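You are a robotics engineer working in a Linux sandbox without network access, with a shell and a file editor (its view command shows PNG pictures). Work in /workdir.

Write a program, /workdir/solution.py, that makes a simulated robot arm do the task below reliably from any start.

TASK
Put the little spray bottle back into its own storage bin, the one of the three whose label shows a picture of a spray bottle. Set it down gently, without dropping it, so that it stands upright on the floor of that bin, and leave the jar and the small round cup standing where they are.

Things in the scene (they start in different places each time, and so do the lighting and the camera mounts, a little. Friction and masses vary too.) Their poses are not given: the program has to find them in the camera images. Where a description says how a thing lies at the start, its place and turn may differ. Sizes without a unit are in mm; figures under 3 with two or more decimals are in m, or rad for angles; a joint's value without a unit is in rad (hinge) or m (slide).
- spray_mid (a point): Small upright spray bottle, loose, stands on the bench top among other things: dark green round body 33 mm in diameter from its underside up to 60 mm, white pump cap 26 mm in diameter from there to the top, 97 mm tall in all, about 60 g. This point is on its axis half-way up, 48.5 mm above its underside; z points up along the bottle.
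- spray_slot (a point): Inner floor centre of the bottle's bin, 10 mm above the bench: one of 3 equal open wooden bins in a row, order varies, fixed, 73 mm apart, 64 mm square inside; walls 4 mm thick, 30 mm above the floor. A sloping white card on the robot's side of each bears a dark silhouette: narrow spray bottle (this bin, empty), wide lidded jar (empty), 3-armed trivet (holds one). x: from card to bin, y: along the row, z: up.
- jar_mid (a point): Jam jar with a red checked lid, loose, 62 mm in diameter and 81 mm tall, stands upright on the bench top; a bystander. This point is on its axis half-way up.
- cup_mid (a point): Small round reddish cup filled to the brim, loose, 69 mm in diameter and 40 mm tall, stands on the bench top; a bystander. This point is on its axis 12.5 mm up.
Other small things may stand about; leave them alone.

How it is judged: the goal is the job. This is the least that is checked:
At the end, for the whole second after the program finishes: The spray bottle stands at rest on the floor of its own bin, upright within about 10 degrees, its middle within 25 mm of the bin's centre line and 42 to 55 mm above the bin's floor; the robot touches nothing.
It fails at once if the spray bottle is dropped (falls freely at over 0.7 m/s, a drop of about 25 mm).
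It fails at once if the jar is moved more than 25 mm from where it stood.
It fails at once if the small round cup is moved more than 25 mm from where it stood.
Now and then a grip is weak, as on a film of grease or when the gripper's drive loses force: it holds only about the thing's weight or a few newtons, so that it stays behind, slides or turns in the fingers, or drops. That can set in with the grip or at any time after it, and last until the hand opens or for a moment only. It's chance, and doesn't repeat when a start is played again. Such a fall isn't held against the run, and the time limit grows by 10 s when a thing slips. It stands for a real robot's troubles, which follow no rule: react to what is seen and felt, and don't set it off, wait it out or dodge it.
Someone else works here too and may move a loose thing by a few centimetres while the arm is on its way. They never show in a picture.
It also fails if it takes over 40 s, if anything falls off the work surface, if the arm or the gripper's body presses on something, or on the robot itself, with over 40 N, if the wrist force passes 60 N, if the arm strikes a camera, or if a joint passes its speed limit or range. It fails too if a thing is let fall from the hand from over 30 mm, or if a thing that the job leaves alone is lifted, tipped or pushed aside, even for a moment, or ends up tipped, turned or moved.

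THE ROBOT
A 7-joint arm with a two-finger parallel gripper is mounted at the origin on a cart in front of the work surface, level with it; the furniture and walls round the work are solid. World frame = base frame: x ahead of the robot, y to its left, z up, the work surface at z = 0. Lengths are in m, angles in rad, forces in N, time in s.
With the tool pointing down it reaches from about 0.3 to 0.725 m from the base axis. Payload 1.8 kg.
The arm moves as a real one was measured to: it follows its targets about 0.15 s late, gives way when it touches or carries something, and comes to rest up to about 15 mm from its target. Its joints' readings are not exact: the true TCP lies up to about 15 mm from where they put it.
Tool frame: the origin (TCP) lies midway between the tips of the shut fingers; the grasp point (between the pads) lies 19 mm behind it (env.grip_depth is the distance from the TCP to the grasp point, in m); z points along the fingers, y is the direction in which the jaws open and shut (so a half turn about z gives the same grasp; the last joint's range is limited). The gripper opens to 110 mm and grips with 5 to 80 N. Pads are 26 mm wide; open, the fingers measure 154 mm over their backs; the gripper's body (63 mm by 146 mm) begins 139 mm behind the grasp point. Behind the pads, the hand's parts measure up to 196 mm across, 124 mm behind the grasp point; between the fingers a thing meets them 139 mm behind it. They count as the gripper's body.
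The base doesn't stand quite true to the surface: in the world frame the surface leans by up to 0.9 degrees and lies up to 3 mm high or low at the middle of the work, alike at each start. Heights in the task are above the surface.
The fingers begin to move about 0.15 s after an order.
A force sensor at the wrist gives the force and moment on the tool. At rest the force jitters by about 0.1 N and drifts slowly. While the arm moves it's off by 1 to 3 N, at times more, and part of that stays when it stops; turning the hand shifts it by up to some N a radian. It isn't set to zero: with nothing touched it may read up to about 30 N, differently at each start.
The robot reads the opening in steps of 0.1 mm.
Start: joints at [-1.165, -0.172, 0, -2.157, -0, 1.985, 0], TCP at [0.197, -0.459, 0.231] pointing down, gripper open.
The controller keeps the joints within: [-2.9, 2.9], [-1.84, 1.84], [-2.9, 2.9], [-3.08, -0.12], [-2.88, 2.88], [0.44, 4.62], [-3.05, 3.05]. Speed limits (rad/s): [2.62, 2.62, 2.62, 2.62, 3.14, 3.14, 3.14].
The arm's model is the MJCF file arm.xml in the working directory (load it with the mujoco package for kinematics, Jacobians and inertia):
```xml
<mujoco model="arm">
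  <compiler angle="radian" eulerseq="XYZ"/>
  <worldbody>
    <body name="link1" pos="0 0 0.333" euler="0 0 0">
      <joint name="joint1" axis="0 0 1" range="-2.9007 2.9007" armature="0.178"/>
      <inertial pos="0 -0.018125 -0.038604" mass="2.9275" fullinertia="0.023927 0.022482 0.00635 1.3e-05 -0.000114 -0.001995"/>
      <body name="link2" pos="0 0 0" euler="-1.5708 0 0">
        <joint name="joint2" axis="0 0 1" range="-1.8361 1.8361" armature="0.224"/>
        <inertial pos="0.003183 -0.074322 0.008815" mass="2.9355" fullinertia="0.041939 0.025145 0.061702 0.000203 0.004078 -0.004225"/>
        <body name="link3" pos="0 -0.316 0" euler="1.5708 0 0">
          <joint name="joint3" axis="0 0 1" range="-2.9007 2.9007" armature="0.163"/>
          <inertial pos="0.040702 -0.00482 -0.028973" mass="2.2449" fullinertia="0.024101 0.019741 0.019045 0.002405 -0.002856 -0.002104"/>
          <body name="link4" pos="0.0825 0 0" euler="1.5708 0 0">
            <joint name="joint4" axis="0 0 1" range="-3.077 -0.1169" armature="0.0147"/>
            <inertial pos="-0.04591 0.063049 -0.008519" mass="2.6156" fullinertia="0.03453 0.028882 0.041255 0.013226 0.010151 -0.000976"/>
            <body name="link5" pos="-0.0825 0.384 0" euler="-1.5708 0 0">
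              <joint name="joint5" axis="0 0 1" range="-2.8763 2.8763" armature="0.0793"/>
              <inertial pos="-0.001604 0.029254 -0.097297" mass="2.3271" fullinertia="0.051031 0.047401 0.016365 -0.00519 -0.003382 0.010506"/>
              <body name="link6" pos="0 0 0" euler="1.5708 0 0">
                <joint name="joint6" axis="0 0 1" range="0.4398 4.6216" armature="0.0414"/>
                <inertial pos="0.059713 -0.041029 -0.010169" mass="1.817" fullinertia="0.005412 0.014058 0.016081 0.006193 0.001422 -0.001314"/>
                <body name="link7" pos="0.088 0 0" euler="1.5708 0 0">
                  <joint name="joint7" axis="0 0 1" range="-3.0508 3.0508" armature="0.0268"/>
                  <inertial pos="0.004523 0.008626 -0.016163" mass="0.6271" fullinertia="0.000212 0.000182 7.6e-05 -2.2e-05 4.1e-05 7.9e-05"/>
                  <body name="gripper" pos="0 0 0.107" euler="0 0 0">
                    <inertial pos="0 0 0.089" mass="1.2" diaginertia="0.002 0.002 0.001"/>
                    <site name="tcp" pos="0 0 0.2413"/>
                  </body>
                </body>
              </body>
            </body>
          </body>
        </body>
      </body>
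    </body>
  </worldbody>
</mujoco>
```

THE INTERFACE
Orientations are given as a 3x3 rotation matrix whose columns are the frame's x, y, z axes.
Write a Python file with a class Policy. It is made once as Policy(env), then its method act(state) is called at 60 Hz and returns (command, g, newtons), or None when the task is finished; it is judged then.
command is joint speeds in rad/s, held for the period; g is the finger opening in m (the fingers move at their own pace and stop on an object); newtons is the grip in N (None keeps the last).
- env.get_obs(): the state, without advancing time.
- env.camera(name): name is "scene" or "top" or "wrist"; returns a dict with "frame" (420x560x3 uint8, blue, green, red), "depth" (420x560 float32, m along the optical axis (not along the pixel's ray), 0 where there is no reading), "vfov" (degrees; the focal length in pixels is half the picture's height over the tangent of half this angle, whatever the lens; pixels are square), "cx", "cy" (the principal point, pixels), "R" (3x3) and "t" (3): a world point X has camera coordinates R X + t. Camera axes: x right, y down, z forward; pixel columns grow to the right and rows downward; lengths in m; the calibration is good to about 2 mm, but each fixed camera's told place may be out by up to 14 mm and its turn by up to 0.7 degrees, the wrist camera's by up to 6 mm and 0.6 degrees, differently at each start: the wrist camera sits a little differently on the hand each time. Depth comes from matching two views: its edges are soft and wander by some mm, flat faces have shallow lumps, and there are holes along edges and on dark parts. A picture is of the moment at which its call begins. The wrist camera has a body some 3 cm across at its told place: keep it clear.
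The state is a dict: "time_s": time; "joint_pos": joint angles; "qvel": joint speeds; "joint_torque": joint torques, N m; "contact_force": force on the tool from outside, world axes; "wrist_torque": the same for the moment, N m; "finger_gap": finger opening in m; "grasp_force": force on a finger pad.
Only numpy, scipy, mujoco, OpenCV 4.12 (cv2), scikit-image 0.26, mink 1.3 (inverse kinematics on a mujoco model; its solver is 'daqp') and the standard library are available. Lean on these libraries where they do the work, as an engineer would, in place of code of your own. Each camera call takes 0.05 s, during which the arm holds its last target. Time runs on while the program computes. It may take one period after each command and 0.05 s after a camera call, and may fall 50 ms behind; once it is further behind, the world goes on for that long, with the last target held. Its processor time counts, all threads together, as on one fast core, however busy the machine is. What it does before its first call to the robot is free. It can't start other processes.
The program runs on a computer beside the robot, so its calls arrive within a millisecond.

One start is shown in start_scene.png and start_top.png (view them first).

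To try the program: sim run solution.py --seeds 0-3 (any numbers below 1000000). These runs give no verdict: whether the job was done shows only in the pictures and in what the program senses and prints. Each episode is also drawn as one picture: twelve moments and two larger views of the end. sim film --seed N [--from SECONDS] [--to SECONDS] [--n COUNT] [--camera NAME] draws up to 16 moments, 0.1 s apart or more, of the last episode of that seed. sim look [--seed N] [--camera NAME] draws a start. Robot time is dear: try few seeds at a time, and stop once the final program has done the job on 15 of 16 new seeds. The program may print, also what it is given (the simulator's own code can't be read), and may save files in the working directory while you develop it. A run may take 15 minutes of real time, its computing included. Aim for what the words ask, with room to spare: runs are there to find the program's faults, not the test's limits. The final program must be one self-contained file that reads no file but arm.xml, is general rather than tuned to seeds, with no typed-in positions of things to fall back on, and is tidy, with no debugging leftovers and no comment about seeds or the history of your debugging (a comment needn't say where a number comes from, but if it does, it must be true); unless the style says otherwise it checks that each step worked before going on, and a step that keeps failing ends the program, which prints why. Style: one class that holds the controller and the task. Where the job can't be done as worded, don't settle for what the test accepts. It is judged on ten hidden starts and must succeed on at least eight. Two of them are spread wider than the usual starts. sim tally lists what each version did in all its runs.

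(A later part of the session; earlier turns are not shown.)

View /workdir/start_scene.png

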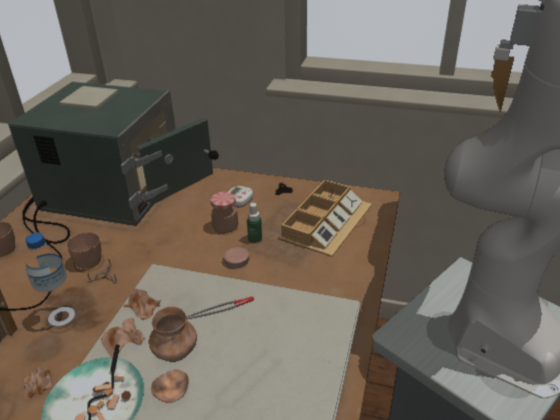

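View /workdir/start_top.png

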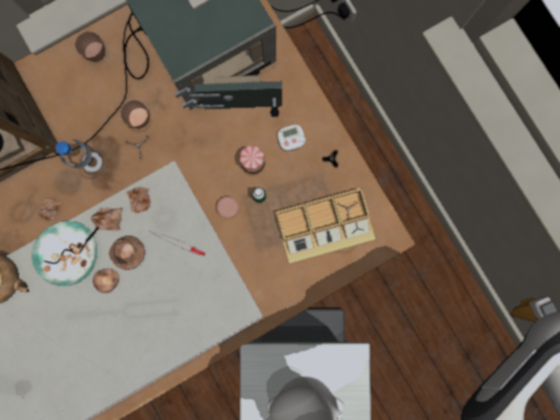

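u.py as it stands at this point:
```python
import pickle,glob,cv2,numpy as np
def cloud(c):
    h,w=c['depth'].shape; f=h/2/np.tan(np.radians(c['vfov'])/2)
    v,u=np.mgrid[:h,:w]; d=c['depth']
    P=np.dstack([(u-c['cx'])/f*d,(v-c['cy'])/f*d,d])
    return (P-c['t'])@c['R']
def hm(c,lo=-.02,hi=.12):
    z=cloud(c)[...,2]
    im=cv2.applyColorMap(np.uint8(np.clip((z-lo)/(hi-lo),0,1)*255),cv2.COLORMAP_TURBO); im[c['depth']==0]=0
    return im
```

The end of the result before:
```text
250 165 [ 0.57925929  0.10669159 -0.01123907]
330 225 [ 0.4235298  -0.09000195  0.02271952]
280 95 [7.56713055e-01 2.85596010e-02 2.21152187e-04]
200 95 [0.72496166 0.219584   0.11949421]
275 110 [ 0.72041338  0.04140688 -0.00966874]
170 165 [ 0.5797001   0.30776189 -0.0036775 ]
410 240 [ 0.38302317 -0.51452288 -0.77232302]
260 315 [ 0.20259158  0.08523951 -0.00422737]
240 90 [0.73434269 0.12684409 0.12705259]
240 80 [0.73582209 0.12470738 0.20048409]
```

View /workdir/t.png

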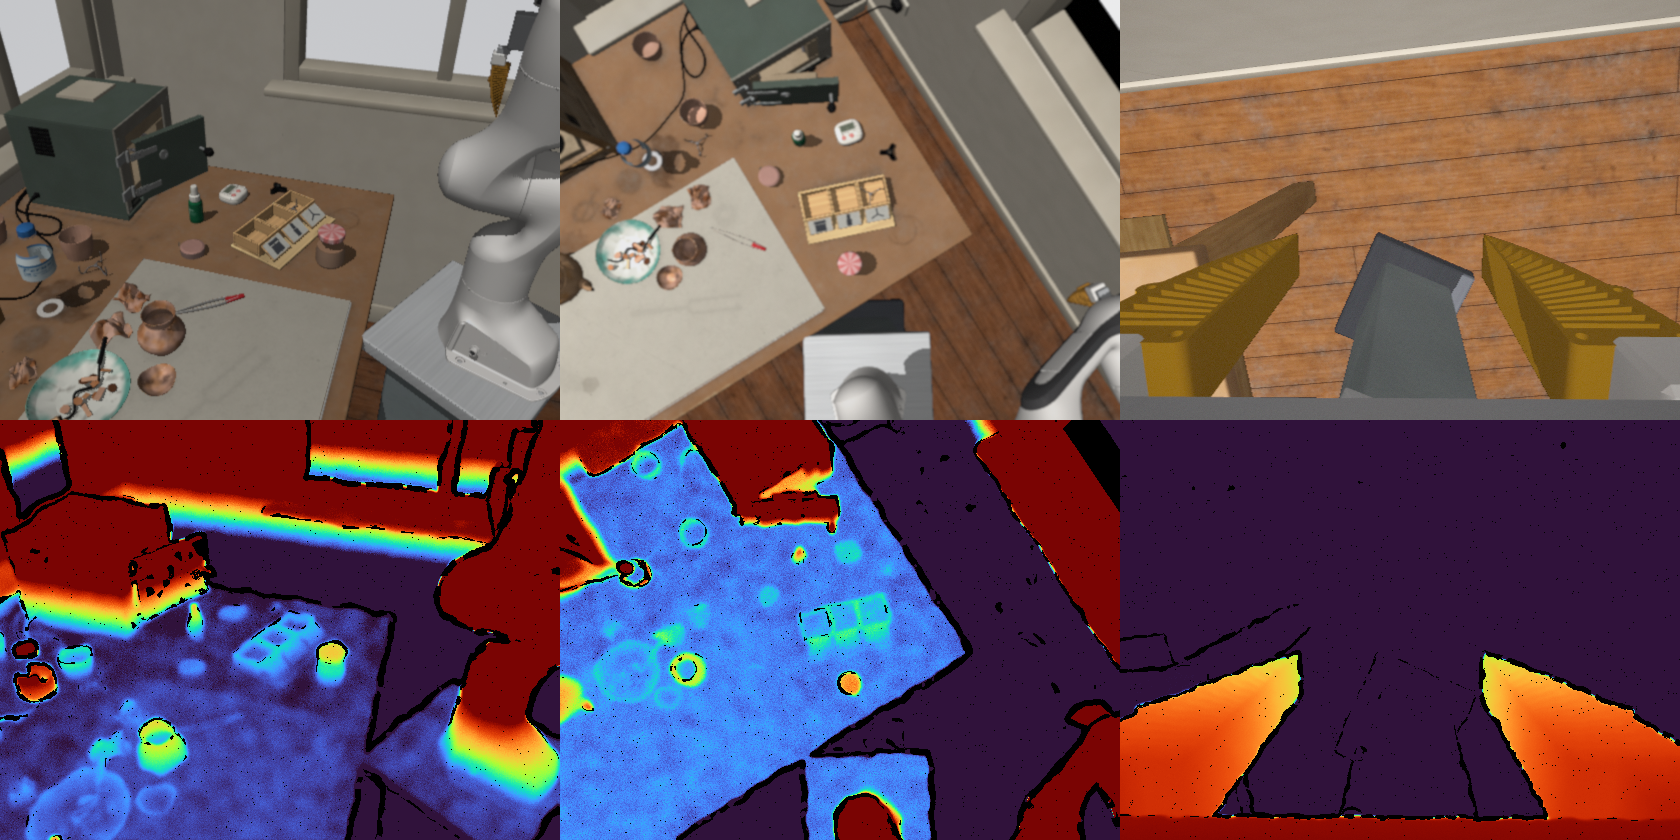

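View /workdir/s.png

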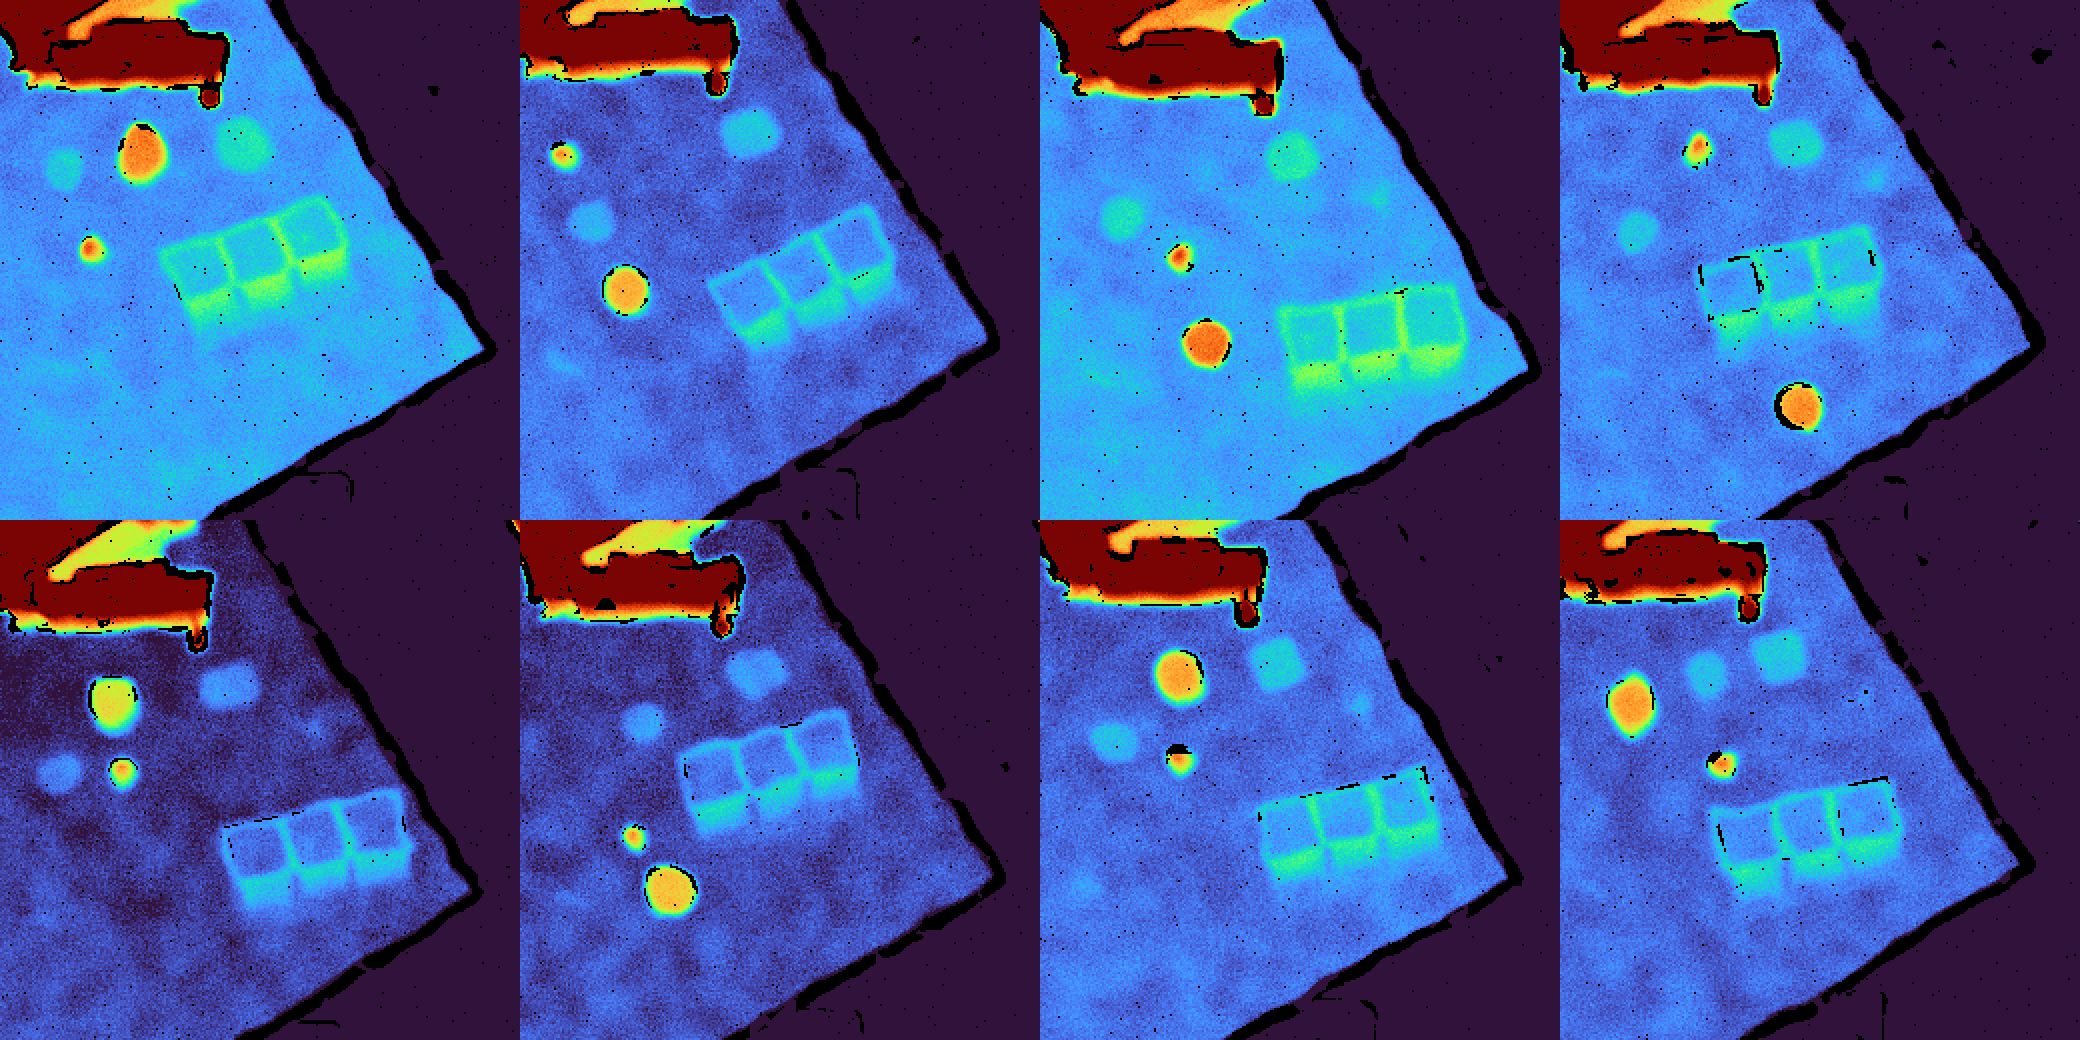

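```bash
cd /workdir; cat > v3.py <<'E'
from u import *
import mujoco
np.set_printoptions(precision=4,suppress=True,linewidth=150)
m=mujoco.MjModel.from_xml_path('arm.xml');D=mujoco.MjData(m)
fs=sorted(glob.glob('data/s*.pkl'))
T=[];V=[]
for f in fs:
    d=pickle.load(open(f,'rb'));c=d['wrist']
    D.qpos[:]=d['obs']['joint_pos'];mujoco.mj_kinematics(m,D)
    p=D.site_xpos[0].copy();R=D.site_xmat[0].reshape(3,3).copy()
    P=(cloud(c)-p)@R
    ok=(c['depth']>0)&(c['depth']<.3)
    Q=P[ok]
    if f==fs[0]:
        print(R,(-c['R'].T@c['t']-p)@R, c['R']@R)
        for z in np.arange(0.01,-.16,-.01):
            s=Q[(abs(Q[:,2]-z)<.003)&(Q[:,1]>0)]
            if len(s): print(round(z,3),np.percentile(s[:,0],[2,98]),np.percentile(s[:,1],[2,98]))
    im=np.zeros((300,600,3),np.uint8)
    for a,b,o in((1,2,200),(0,2,500)):
        u=(Q[:,a]*1500+o).astype(int);v=(Q[:,b]*1500+260).astype(int);k=(u>=0)&(u<600)&(v>=0)&(v<300)
        im[v[k],u[k]]=255
    im[260]=(0,0,255);im[:,200]=(0,0,255);im[:,500]=(0,0,255)
    V.append(im)
    fr=c['frame'].copy();fo=210/np.tan(np.radians(c['vfov'])/2)
    fr=cv2.resize(fr,None,fx=3,fy=3,interpolation=cv2.INTER_CUBIC)
    for x in(-.013,0,.013):
        for y in(-.0552,.0552):
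            X=c['R']@(p+R@[x,y,0])+c['t'];cv2.circle(fr,(int(3*(fo*X[0]/X[2]+c['cx'])+1),int(3*(fo*X[1]/X[2]+c['cy'])+1)),3,(255,0,0),-1)
    T.append(fr[630:930,390:1290])
cv2.imwrite('t.png',np.vstack([np.hstack(T[i:i+2]) for i in range(0,8,2)]))
cv2.imwrite('s.png',np.vstack([np.hstack(V[i:i+2]) for i in range(0,8,2)]))
E
python3 v3.py
```

View /workdir/t.png

View /workdir/s.png

```text
[[ 0.3948 -0.9188 -0.0005]
 [-0.9188 -0.3948  0.0012]
 [-0.0013 -0.     -1.    ]] [ 0.0666  0.0066 -0.2209] [[-0.0012  1.     -0.0004]
 [-0.9798 -0.0013 -0.2001]
 [-0.2001  0.0002  0.9798]]
0.01 [-0.0984  0.0067] [0.0537 0.1509]
0.0 [-0.0873  0.0106] [0.0491 0.0919]
-0.01 [-0.0495  0.0127] [0.0543 0.0937]
-0.02 [-0.026  0.013] [0.0542 0.0913]
-0.03 [-0.0133  0.0132] [0.054  0.0913]
-0.04 [-0.0164  0.0136] [0.054  0.1041]
-0.05 [-0.0142  0.0135] [0.0544 0.0899]
-0.06 [-0.014   0.0138] [0.054  0.0907]
-0.07 [-0.0124  0.0137] [0.0541 0.094 ]
-0.08 [-0.0119  0.0138] [0.0543 0.0921]
-0.09 [-0.0104  0.0138] [0.0543 0.092 ]
-0.1 [-0.0103  0.014 ] [0.0542 0.0912]
-0.11 [-0.0088  0.0138] [0.0542 0.0903]
-0.12 [-0.0044  0.0144] [0.0542 0.0854]
-0.13 [0.0003 0.0157] [0.0523 0.0786]
-0.14 [0.0076 0.0157] [0.025  0.0722]
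-0.15 [0.0135 0.0175] [0.0071 0.0657]
```

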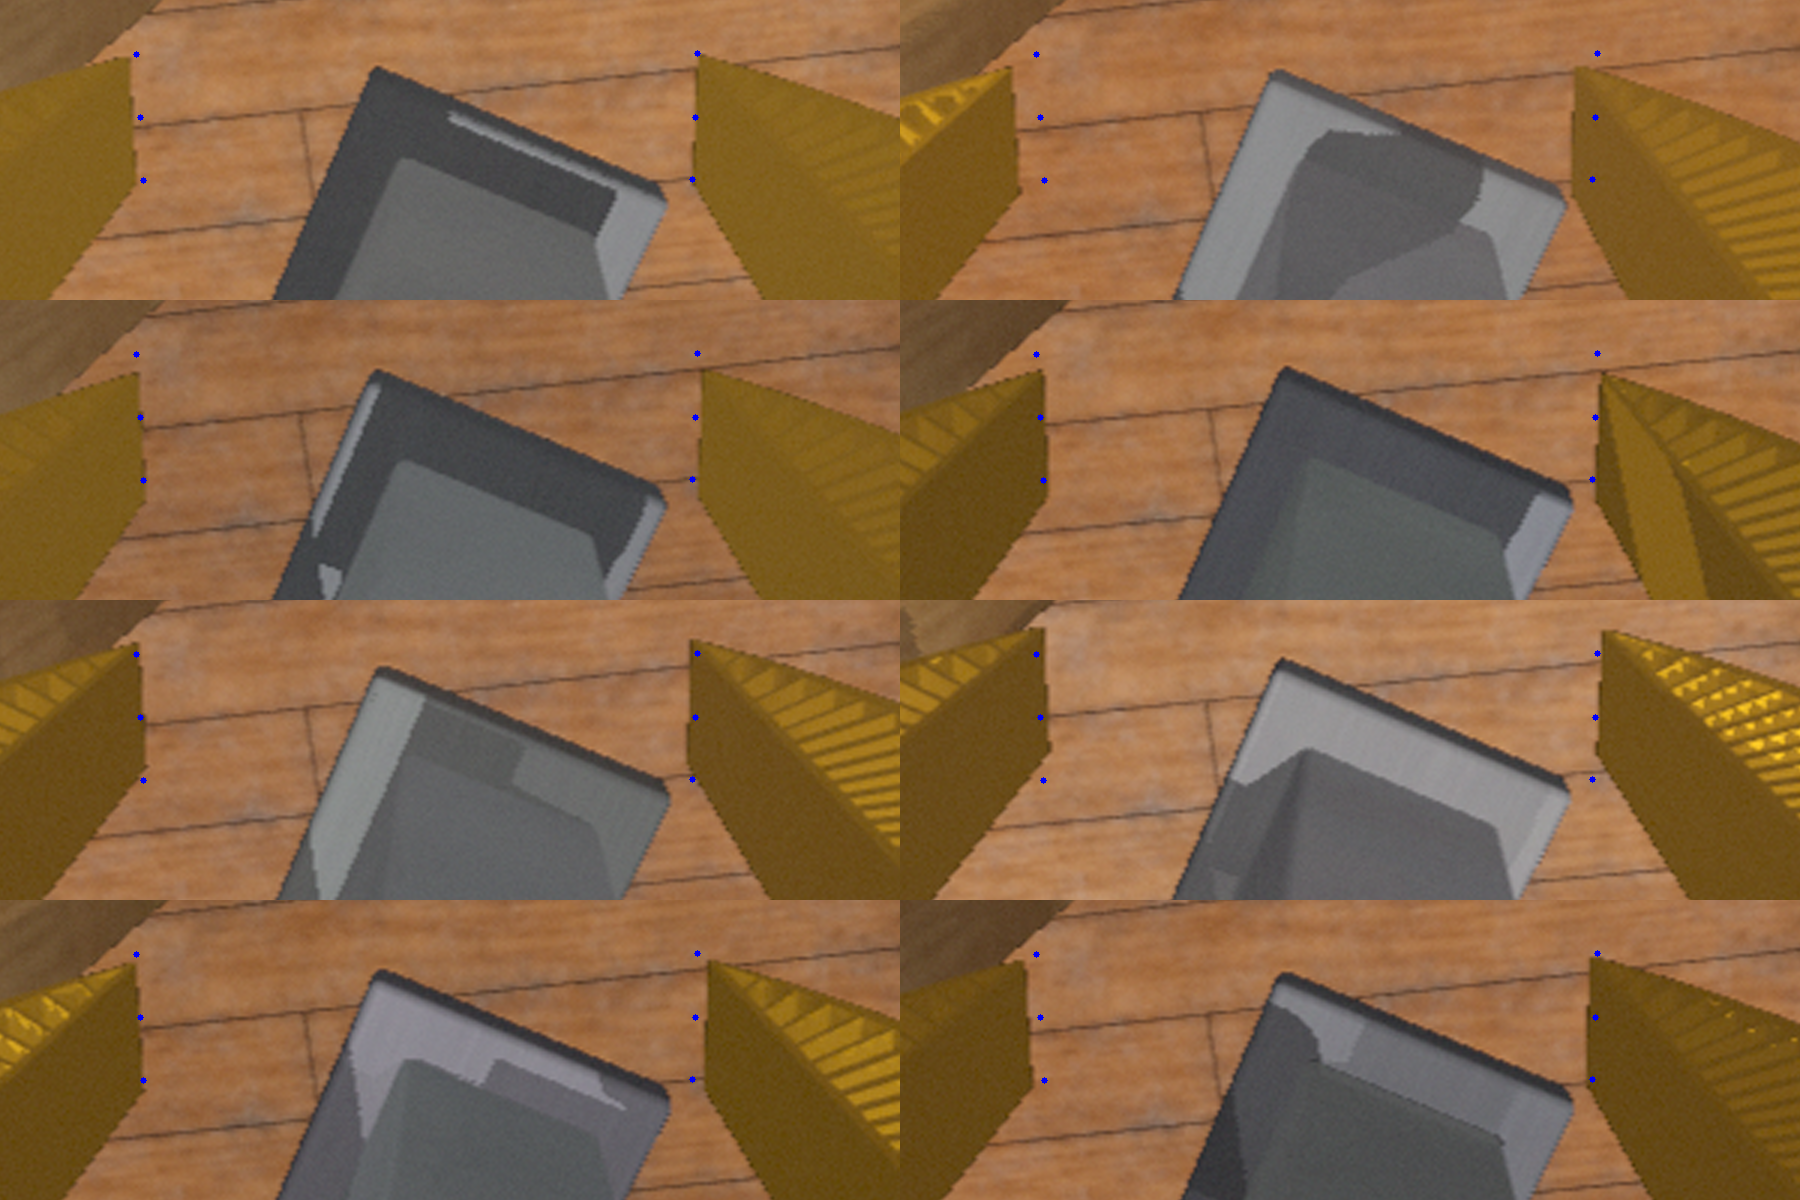

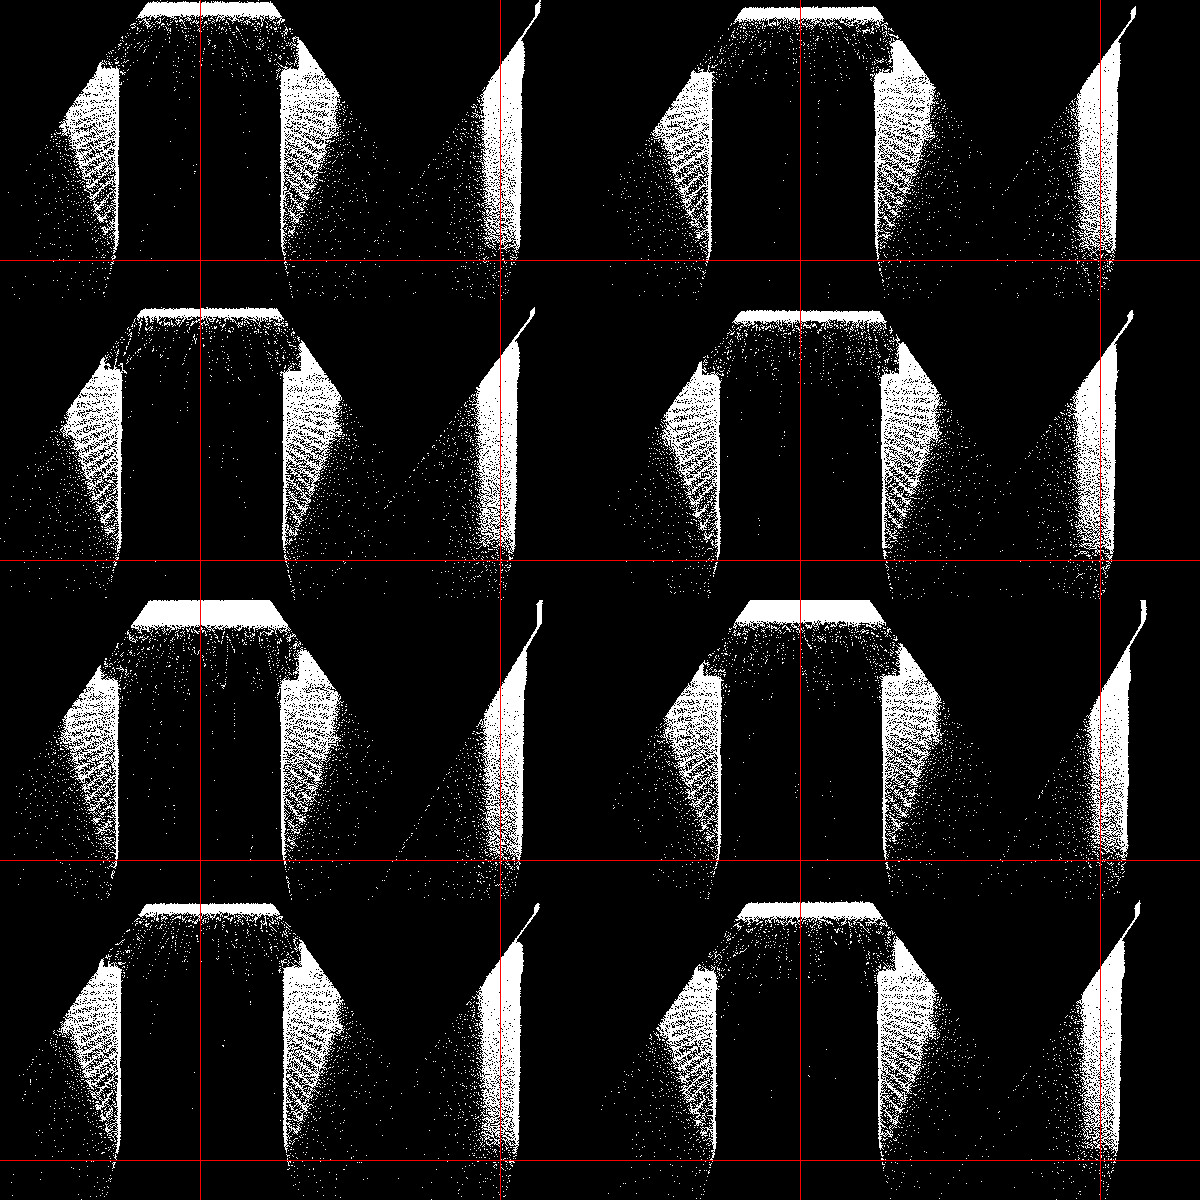

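```bash
cd /workdir; cat > explore.py <<'E'
import numpy as np, cv2, mujoco, mink, pickle, os, collections
from scipy import ndimage
DT=1/60
def cloud(c):
    h,w=c['depth'].shape; f=h/2/np.tan(np.radians(c['vfov'])/2)
    v,u=np.mgrid[:h,:w]; d=c['depth']
    P=np.dstack([(u-c['cx'])/f*d,(v-c['cy'])/f*d,d])
    return (P-c['t'])@c['R']
def rackh(x,y):
    yy=abs(y-np.clip(np.round(y/.073),-1,1)*.073)
    m=np.maximum(abs(x),yy)
    h=np.where(m<.032,.01,np.where(m<.0365,.04,0))
    return np.where((x<-.0365)&(x>-.075)&(yy<.031),.045+(x+.0365),h)
def coarse(c):
    P=cloud(c); ok=(c['depth']>0)&(P[...,0]>.2)&(P[...,0]<.8)&(abs(P[...,1])<.45)&(P[...,2]>-.05)
    Q=P[ok]; s=Q[abs(Q[:,2])<.03]
    for tol in(.02,.01,.006):
        a=np.linalg.lstsq(np.c_[s[:,:2],np.ones(len(s))],s[:,2],rcond=None)[0]
        s=Q[abs(Q[:,2]-Q[:,:2]@a[:2]-a[2])<tol]
    z=Q[:,2]-Q[:,:2]@a[:2]-a[2]
    i=((Q[:,:2]-[.2,-.45])/.003).astype(int);S=np.zeros((200,300));N=S.copy()
    np.add.at(S,tuple(i.T),np.clip(z,0,.05));np.add.at(N,tuple(i.T),1)
    H=np.float32(ndimage.gaussian_filter(S,.7)/(ndimage.gaussian_filter(N,.7)+1e-3))
    best=[]
    gx,gy=np.mgrid[-45:46,-45:46]*.003
    for th in np.radians(np.arange(-60,61,3)):
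        T=np.float32(ndimage.gaussian_filter(rackh(gx*np.cos(th)+gy*np.sin(th),-gx*np.sin(th)+gy*np.cos(th)),1.2))
        T-=ndimage.gaussian_filter(T,5)
        r=cv2.filter2D(H,-1,T);k=np.unravel_index(r.argmax(),r.shape);best.append((r.max(),k[0]*.003+.2015,k[1]*.003-.4485,th))
    col=c['frame'][ok].astype(float)
    g=(col[:,1]>1.4*col[:,2])&(col[:,1]>1.1*col[:,0])&(z>.01)&(z<.1)&(Q[:,1]<.35)&(Q[:,0]<.69)
    return max(best),np.median(Q[g],0),g.sum()
def down(psi):
    c,s=np.cos(psi),np.sin(psi);return np.array([[c,s,0],[s,-c,0],[0,0,-1.]])
class Policy:
    def __init__(s,env):
        s.env=env;s.m=mujoco.MjModel.from_xml_path('arm.xml');s.d=mujoco.MjData(s.m)
        s.cfg=mink.Configuration(s.m);s.ft=mink.FrameTask('tcp','site',1.,.5);s.pt=mink.PostureTask(s.m,[0,0,.02,0,0,0,0])
        s.st=env.get_obs();q=s.st['joint_pos'];s.cfg.update(q);s.pt.set_target(q)
        s.hist=collections.deque([q.copy()]*9,9);s.g=.11;s.n=20;s.log=[];s.pics=[]
        s.p,R=s.fk(q);s.psi=np.arctan2(R[1,0],R[0,0]);s.gen=s.run();s.ki=3
    def fk(s,q):
        s.d.qpos[:]=q;mujoco.mj_kinematics(s.m,s.d);return s.d.site_xpos[0].copy(),s.d.site_xmat[0].reshape(3,3).copy()
    def act(s,st):
        s.st=st
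        try: next(s.gen)
        except StopIteration:
            pickle.dump((s.log,s.pics),open('data/e%d.pkl'%os.getpid(),'wb'));print(os.getpid());return None
        s.ft.set_target(mink.SE3.from_rotation_and_translation(mink.SO3.from_matrix(down(s.psi)),s.p))
        v=mink.solve_ik(s.cfg,[s.ft,s.pt],DT,'daqp',1e-5);s.cfg.integrate_inplace(v,DT)
        v=v+s.ki*(s.hist[0]-st['joint_pos']);s.hist.append(s.cfg.q.copy())
        s.log.append(np.r_[st['time_s'],s.p,s.fk(st['joint_pos'])[0],st['contact_force'],st['finger_gap'],st['grasp_force'],s.cfg.q,st['joint_pos'],v])
        return v,s.g,s.n
    def move(s,p,psi,T,w=.7):
        p0,a0=s.p.copy(),s.psi;n=int(T/DT)
        for i in range(1,n+1):
            u=i/n;u=u**3*(10-15*u+6*u*u);s.p=p0+u*(np.array(p)-p0);s.psi=a0+u*(psi-a0);yield
        for i in range(int(w/DT)):yield
    def snap(s,n='wrist'):
        s.pics.append((n,s.env.camera(n),s.st,s.fk(s.st['joint_pos'])))
    def run(s):
        s.snap('top');s.snap('scene');s.snap()
        r,b,n=coarse(s.pics[0][1]);print(r,b,n)
        yield from s.move([r[1],r[2],.2],r[3],2.2);s.snap()
        yield from s.move([r[1],r[2],.13],r[3],.8);s.snap()
        yield from s.move([b[0],b[1],.14],0,1.2);s.snap()
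        s.g=.07
        yield from s.move([b[0],b[1],.115],0,.6);s.snap()
        yield from s.move([b[0],b[1],.14],1.5,1.5);s.snap()
E
python3 -c "
from explore import *
import glob
for f in sorted(glob.glob('data/s*')): print(coarse(pickle.load(open(f,'rb'))['top']))"
```

```text
((np.float32(0.19621524), np.float64(0.2465), np.float64(-0.3345), np.float64(0.8377580409572782)), array([0.51728816, 0.19815284, 0.0298975 ]), np.int64(24))
((np.float32(0.20396975), np.float64(0.2465), np.float64(-0.3225), np.float64(0.6806784082777885)), array([0.61394717, 0.26797781, 0.03207463]), np.int64(42))
((np.float32(0.19027852), np.float64(0.7985), np.float64(0.15449999999999997), np.float64(0.0)), array([0.52218393, 0.16535449, 0.02695218]), np.int64(10))
((np.float32(0.18599541), np.float64(0.2585), np.float64(-0.3315), np.float64(0.7330382858376184)), array([0.65175941, 0.15989391, 0.02942604]), np.int64(24))
((np.float32(0.18549564), np.float64(0.3065), np.float64(-0.4125), np.float64(-0.05235987755982989)), array([0.53234231, 0.16126318, 0.01680604]), np.int64(22))
((np.float32(0.20012304), np.float64(0.2495), np.float64(-0.3315), np.float64(0.7330382858376184)), array([0.44119528, 0.17713914, 0.01083656]), np.int64(7))
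((np.float32(0.1862832), np.float64(0.47150000000000003), np.float64(-0.0645), np.float64(0.2617993877991494)), array([nan, nan, nan]), np.int64(0))
((np.float32(0.20033897), np.float64(0.2495), np.float64(-0.3315), np.float64(0.8377580409572782)), array([0.5159619 , 0.10559628, 0.03138383]), np.int64(14))
numpy/_core/fromnumeric.py:3860: RuntimeWarning: Mean of empty slice.
  return _methods._mean(a, axis=axis, dtype=dtype,
numpy/_core/_methods.py:136: RuntimeWarning: invalid value encountered in divide
  ret = um.true_divide(
```

```bash
cd /workdir; cat > p.py <<'E'
import re
s=open('explore.py').read()
a=s.index("    gx,gy=np.mgrid");b=s.index("def down")
s=s[:a]+'''    gx,gy=np.mgrid[-45:46,-45:46]*.003
    for th in np.radians(np.arange(-60,61,4)):
        x,y=gx*np.cos(th)+gy*np.sin(th),-gx*np.sin(th)+gy*np.cos(th)
        T=np.float32(ndimage.gaussian_filter(rackh(x,y),1.5));M=np.float32((x>-.095)&(x<.05)&(abs(y)<.125))
        T=(T-T[M>0].mean())*M;T/=np.linalg.norm(T)
        f=lambda A,K:cv2.filter2D(A,-1,K,borderType=cv2.BORDER_CONSTANT)
        r=f(H,T)/np.sqrt(np.maximum(f(H*H,M)-f(H,M)**2/M.sum(),1e-3))
        k=np.unravel_index(r.argmax(),r.shape);best.append((r.max(),k[0]*.003+.2015,k[1]*.003-.4485,th))
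    col=c['frame'][ok].astype(float)
    g=(col[:,1]>1.15*col[:,2])&(col[:,1]>1.05*col[:,0])&(z>.01)&(z<.1)&(Q[:,1]<.35)&(Q[:,0]<.69)
    return np.array(max(best)),np.median(Q[g],0),g.sum()
'''+s[b:]
open('explore.py','w').write(s)
E
python3 p.py; python3 -c "
from explore import *
import glob
np.set_printoptions(precision=3,suppress=True)
for f in sorted(glob.glob('data/s*')): print(coarse(pickle.load(open(f,'rb'))['top']))"
```

```text
(array([0.924, 0.526, 0.008, 0.349]), array([0.517, 0.198, 0.031]), np.int64(34))
(array([ 0.923,  0.481, -0.014,  0.419]), array([0.615, 0.268, 0.032]), np.int64(59))
(array([ 0.921,  0.454, -0.065,  0.14 ]), array([0.523, 0.165, 0.032]), np.int64(22))
(array([0.879, 0.508, 0.049, 0.209]), array([0.653, 0.16 , 0.033]), np.int64(33))
(array([ 0.906,  0.457, -0.065,  0.209]), array([0.533, 0.16 , 0.019]), np.int64(35))
(array([0.908, 0.55 , 0.02 , 0.279]), array([0.442, 0.178, 0.012]), np.int64(20))
(array([ 0.916,  0.472, -0.065,  0.279]), array([0.524, 0.14 , 0.051]), np.int64(12))
(array([0.896, 0.457, 0.002, 0.209]), array([0.517, 0.104, 0.036]), np.int64(26))
```

```bash
cd /workdir; sim run explore.py --seeds 3-6; cat > v4.py <<'E'
from u import *
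np.set_printoptions(precision=4,suppress=True,linewidth=170)
R=[]
for f in sorted(glob.glob('data/e*')):
    log,pics=pickle.load(open(f,'rb'));log=np.array(log)
    R.append(np.hstack([pics[i][1]['frame'] for i in(3,4,6,7)]))
R.append(np.hstack([hm(pics[i][1]) for i in(3,4,6,7)]))
cv2.imwrite('t.png',np.vstack(R))
for l in log[::10]: print(round(l[0],2),l[1:4],np.round((l[4:7]-l[1:4])*1e3,1),np.round(l[7:10]-log[0,7:10],1),l[10:12])
E
python3 v4.py
```

View /workdir/t.png

```text
seed 3: ran (12.22 s, 0.72 s of it while the program computed)
  peaks (forces smoothed over 0.04 s; joint_speed as a share of its limit): {'wrist_N': 1.87, 'joint_speed': 0.63}; upsets: ['spray was moved 25 mm at 2.8 s']
  printed:
    [0.90890729 0.5255     0.0075     0.34906585] [0.51643959 0.19655828 0.04569513] 37
    1132
seed 4: ran (12.22 s, 0.72 s of it while the program computed)
  peaks (forces smoothed over 0.04 s; joint_speed as a share of its limit): {'wrist_N': 2.28, 'joint_speed': 0.63}
  printed:
    [ 0.88454086  0.4565     -0.0675      0.20943951] [0.53311158 0.16051387 0.01850901] 34
    1127
seed 5: ran (12.26 s, 0.76 s of it while the program computed)
  peaks (forces smoothed over 0.04 s; joint_speed as a share of its limit): {'wrist_N': 1.94, 'joint_speed': 0.63}
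  printed:
    [0.91536874 0.5495     0.0165     0.20943951] [0.44313007 0.17673597 0.01859339] 22
    1130
seed 6: ran (12.15 s, 0.65 s of it while the program computed)
  peaks (forces smoothed over 0.04 s; joint_speed as a share of its limit): {'wrist_N': 2.03, 'joint_speed': 0.63}
  printed:
    [ 0.90775043  0.4715     -0.0645      0.20943951] [0.52425934 0.13982192 0.05074631] 12
    1131
seed 3 drawn, picture: /workdir/pics/film_12_3.png
seed 4 drawn, picture: /workdir/pics/film_12_4.png
seed 5 drawn, picture: /workdir/pics/film_12_5.png
seed 6 drawn, picture: /workdir/pics/film_12_6.png
4 run
0.0 [ 0.1971 -0.4586  0.2305] [-0. -0.  0.] [0. 0. 0.] [0.1105 0.    ]
1.03 [ 0.1987 -0.4562  0.2303] [-1.7 -2.4  0.2] [ 0.  -0.  -0.1] [0.1103 0.    ]
1.2 [ 0.2073 -0.444   0.2295] [ -9.2 -13.6   0.5] [-0.8 -0.6  0. ] [0.11 0.  ]
1.37 [ 0.226  -0.4175  0.2278] [-17.4 -30.5  -1.1] [-1.3 -1.7  0.7] [0.11 0.  ]
1.53 [ 0.2553 -0.3759  0.2251] [-24.2 -44.5  -0.9] [-0.8 -2.3 -0.5] [0.11 0.  ]
1.7 [ 0.2937 -0.3215  0.2215] [-32.5 -52.2   2.4] [ 0.  -0.8  1.1] [0.11 0.  ]
1.87 [ 0.338  -0.2585  0.2174] [-43.2 -53.9   4.8] [-0.3 -0.8 -0.5] [0.11 0.  ]
2.03 [ 0.3845 -0.1926  0.2131] [-50.8 -53.9   5.2] [-2.3  0.7  0.4] [0.11 0.  ]
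2.2 [ 0.4289 -0.1296  0.209 ] [-48.9 -52.4   5.7] [-0.2  0.7  0.1] [0.11 0.  ]
2.37 [ 0.4672 -0.0752  0.2054] [-43.5 -44.3   6.5] [-0.9  2.   0.1] [0.11 0.  ]
2.53 [ 0.4965 -0.0336  0.2027] [-32.1 -34.6   5.1] [-1.5  0.5  0.9] [0.11 0.  ]
2.7 [ 0.5152 -0.0071  0.201 ] [-14.4 -23.2  -1.7] [-0.2  0.9 -1.1] [0.11 0.  ]
2.87 [0.5238 0.0051 0.2002] [  4.  -10.1  -8.8] [ 0.   0.7 -1.1] [0.11 0.  ]
3.03 [0.5255 0.0075 0.2   ] [11.  -1.8 -7.8] [-0.6  0.5 -0.9] [0.11 0.  ]
3.2 [0.5255 0.0075 0.2   ] [ 8.3 -1.4 -2.4] [-1.2 -0.2  0. ] [0.11 0.  ]
3.37 [0.5255 0.0075 0.2   ] [ 4.6 -1.4  0.4] [-1.6 -0.3 -0.3] [0.11 0.  ]
3.53 [0.5255 0.0075 0.2   ] [ 1.5 -1.4  1.4] [-1.4 -0.  -0.1] [0.11 0.  ]
3.7 [0.5255 0.0075 0.2   ] [-3.2 -1.   0.7] [-1.5 -0.2 -0.3] [0.11 0.  ]
3.92 [0.5255 0.0075 0.1983] [-6.2  0.8  2.3] [-1.5  0.3 -0.1] [0.11 0.  ]
4.08 [0.5255 0.0075 0.1831] [-6.6  0.4 16.3] [-1.5  0.1  0.7] [0.11 0.  ]
4.25 [0.5255 0.0075 0.1569] [-6.8 -0.4 30.4] [-1.4 -0.4  1.1] [0.11 0.  ]
4.42 [0.5255 0.0075 0.1358] [-7.  -0.3 23.5] [-1.7  0.3  0. ] [0.11 0.  ]
4.58 [0.5255 0.0075 0.13  ] [-4.  -0.   1.2] [-1.5  0.1 -1.3] [0.11 0.  ]
4.75 [0.5255 0.0075 0.13  ] [ 0.4 -0.  -6.9] [-1.6 -0.  -1. ] [0.11 0.  ]
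4.92 [0.5255 0.0075 0.13  ] [ 5.2  0.  -2.9] [-1.6  0.1 -0.2] [0.11 0.  ]
5.08 [0.5255 0.0075 0.13  ] [ 7.5  0.1 -0.9] [-1.4 -0.2 -0.2] [0.11 0.  ]
5.25 [0.5255 0.0075 0.13  ] [ 7.5  0.1 -0.9] [-1.5 -0.  -0.3] [0.11 0.  ]
5.47 [0.5254 0.009  0.1301] [ 5.6 -1.4 -1.1] [-1.4  0.  -0.4] [0.11 0.  ]
5.63 [0.5247 0.0244 0.1309] [  3.8 -15.9  -1.4] [-1.3 -0.9 -0.2] [0.11 0.  ]
5.8 [0.523  0.0595 0.1328] [  2.9 -37.7  -1.9] [-1.4 -2.1 -0.5] [0.11 0.  ]
5.97 [0.5207 0.107  0.1353] [  1.6 -45.2  -2.6] [-1.2 -0.4  0. ] [0.11 0.  ]
6.13 [0.5185 0.1529 0.1377] [ -2.  -37.1  -0.7] [-1.  -0.3 -0.4] [0.11 0.  ]
6.3 [0.517  0.1844 0.1394] [ -6.4 -22.3   4.7] [-2.3  1.7  0.4] [0.11 0.  ]
6.47 [0.5165 0.196  0.14  ] [-5.5 -7.8  5.1] [-1.6  1.1  0.2] [0.11 0.  ]
6.63 [0.5164 0.1966 0.14  ] [-0.4 -2.1 -0.5] [-0.8  1.2 -0.2] [0.11 0.  ]
6.8 [0.5164 0.1966 0.14  ] [ 3.4 -3.8 -3.9] [-0.8 -0.3 -0.7] [0.11 0.  ]
6.97 [0.5164 0.1966 0.14  ] [ 3.5 -2.1 -2.4] [-1.1  0.3 -0.2] [0.11 0.  ]
7.13 [0.5164 0.1966 0.14  ] [ 2.8  0.4 -2. ] [-1.1  0.1 -0.5] [0.11 0.  ]
7.35 [0.5164 0.1966 0.1399] [ 2.6  0.9 -1.8] [-1.3 -0.1 -0.4] [0.11 0.  ]
7.52 [0.5164 0.1966 0.1337] [2.6 1.4 4.9] [-1.   0.  -0.3] [0.1009 0.    ]
7.68 [0.5164 0.1966 0.1213] [-1.4  0.4 13.7] [-1.2  0.1  0.5] [0.0713 0.    ]
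7.85 [0.5164 0.1966 0.1151] [-10.1  -2.7   9.8] [-1.6 -0.4 -0.2] [0.07 0.  ]
8.02 [0.5164 0.1966 0.115 ] [-9.4 -3.1  2.7] [-1.8 -0.1 -0.3] [0.07 0.  ]
8.18 [0.5164 0.1966 0.115 ] [-4.1 -1.6  1.5] [-1.2 -0.3 -0.2] [0.07 0.  ]
8.35 [0.5164 0.1966 0.115 ] [-1.4 -0.6  0.9] [-1.1  0.  -0.2] [0.07 0.  ]
8.52 [0.5164 0.1966 0.115 ] [-0.9 -0.3 -0.1] [-1.1  0.1 -0.2] [0.07 0.  ]
8.73 [0.5164 0.1966 0.115 ] [-0.3 -0.1 -0.5] [-1.3  0.2 -0.4] [0.07 0.  ]
8.9 [0.5164 0.1966 0.1159] [ 0.8  0.4 -1. ] [-1.3  0.  -0.4] [0.07 0.  ]
9.07 [0.5164 0.1966 0.1184] [ 2.   0.8 -2.9] [-1.1  0.4 -0.4] [0.07 0.  ]
9.23 [0.5164 0.1966 0.1225] [ 4.   1.6 -5.1] [-1.4  0.2 -0.5] [0.07 0.  ]
9.4 [0.5164 0.1966 0.1275] [ 7.   2.7 -7.3] [-1.8 -0.3 -0.1] [0.07 0.  ]
9.57 [0.5164 0.1966 0.1325] [ 7.1  2.8 -8.6] [-1.4 -1.1  0.4] [0.07 0.  ]
9.73 [0.5164 0.1966 0.1366] [ 5.2  2.  -7.1] [-1.4 -1.1 -0.2] [0.07 0.  ]
9.9 [0.5164 0.1966 0.1391] [ 2.   0.8 -2.8] [-1.7 -1.3  0.3] [0.07 0.  ]
10.07 [0.5164 0.1966 0.14  ] [0.  0.  1.1] [-1.7 -0.7 -0.2] [0.07 0.  ]
10.23 [0.5164 0.1966 0.14  ] [-0.4 -0.1  1.7] [-1.7 -1.6 -0.2] [0.07 0.  ]
10.4 [0.5164 0.1966 0.14  ] [-0.6 -0.2  1.5] [-1.7 -1.3 -0.3] [0.07 0.  ]
10.57 [0.5164 0.1966 0.14  ] [-1.3 -0.6  0.7] [-1.8 -1.1 -0.3] [0.07 0.  ]
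10.73 [0.5164 0.1966 0.14  ] [-1.8 -0.8  0.3] [-1.5 -1.2 -0.5] [0.07 0.  ]
```

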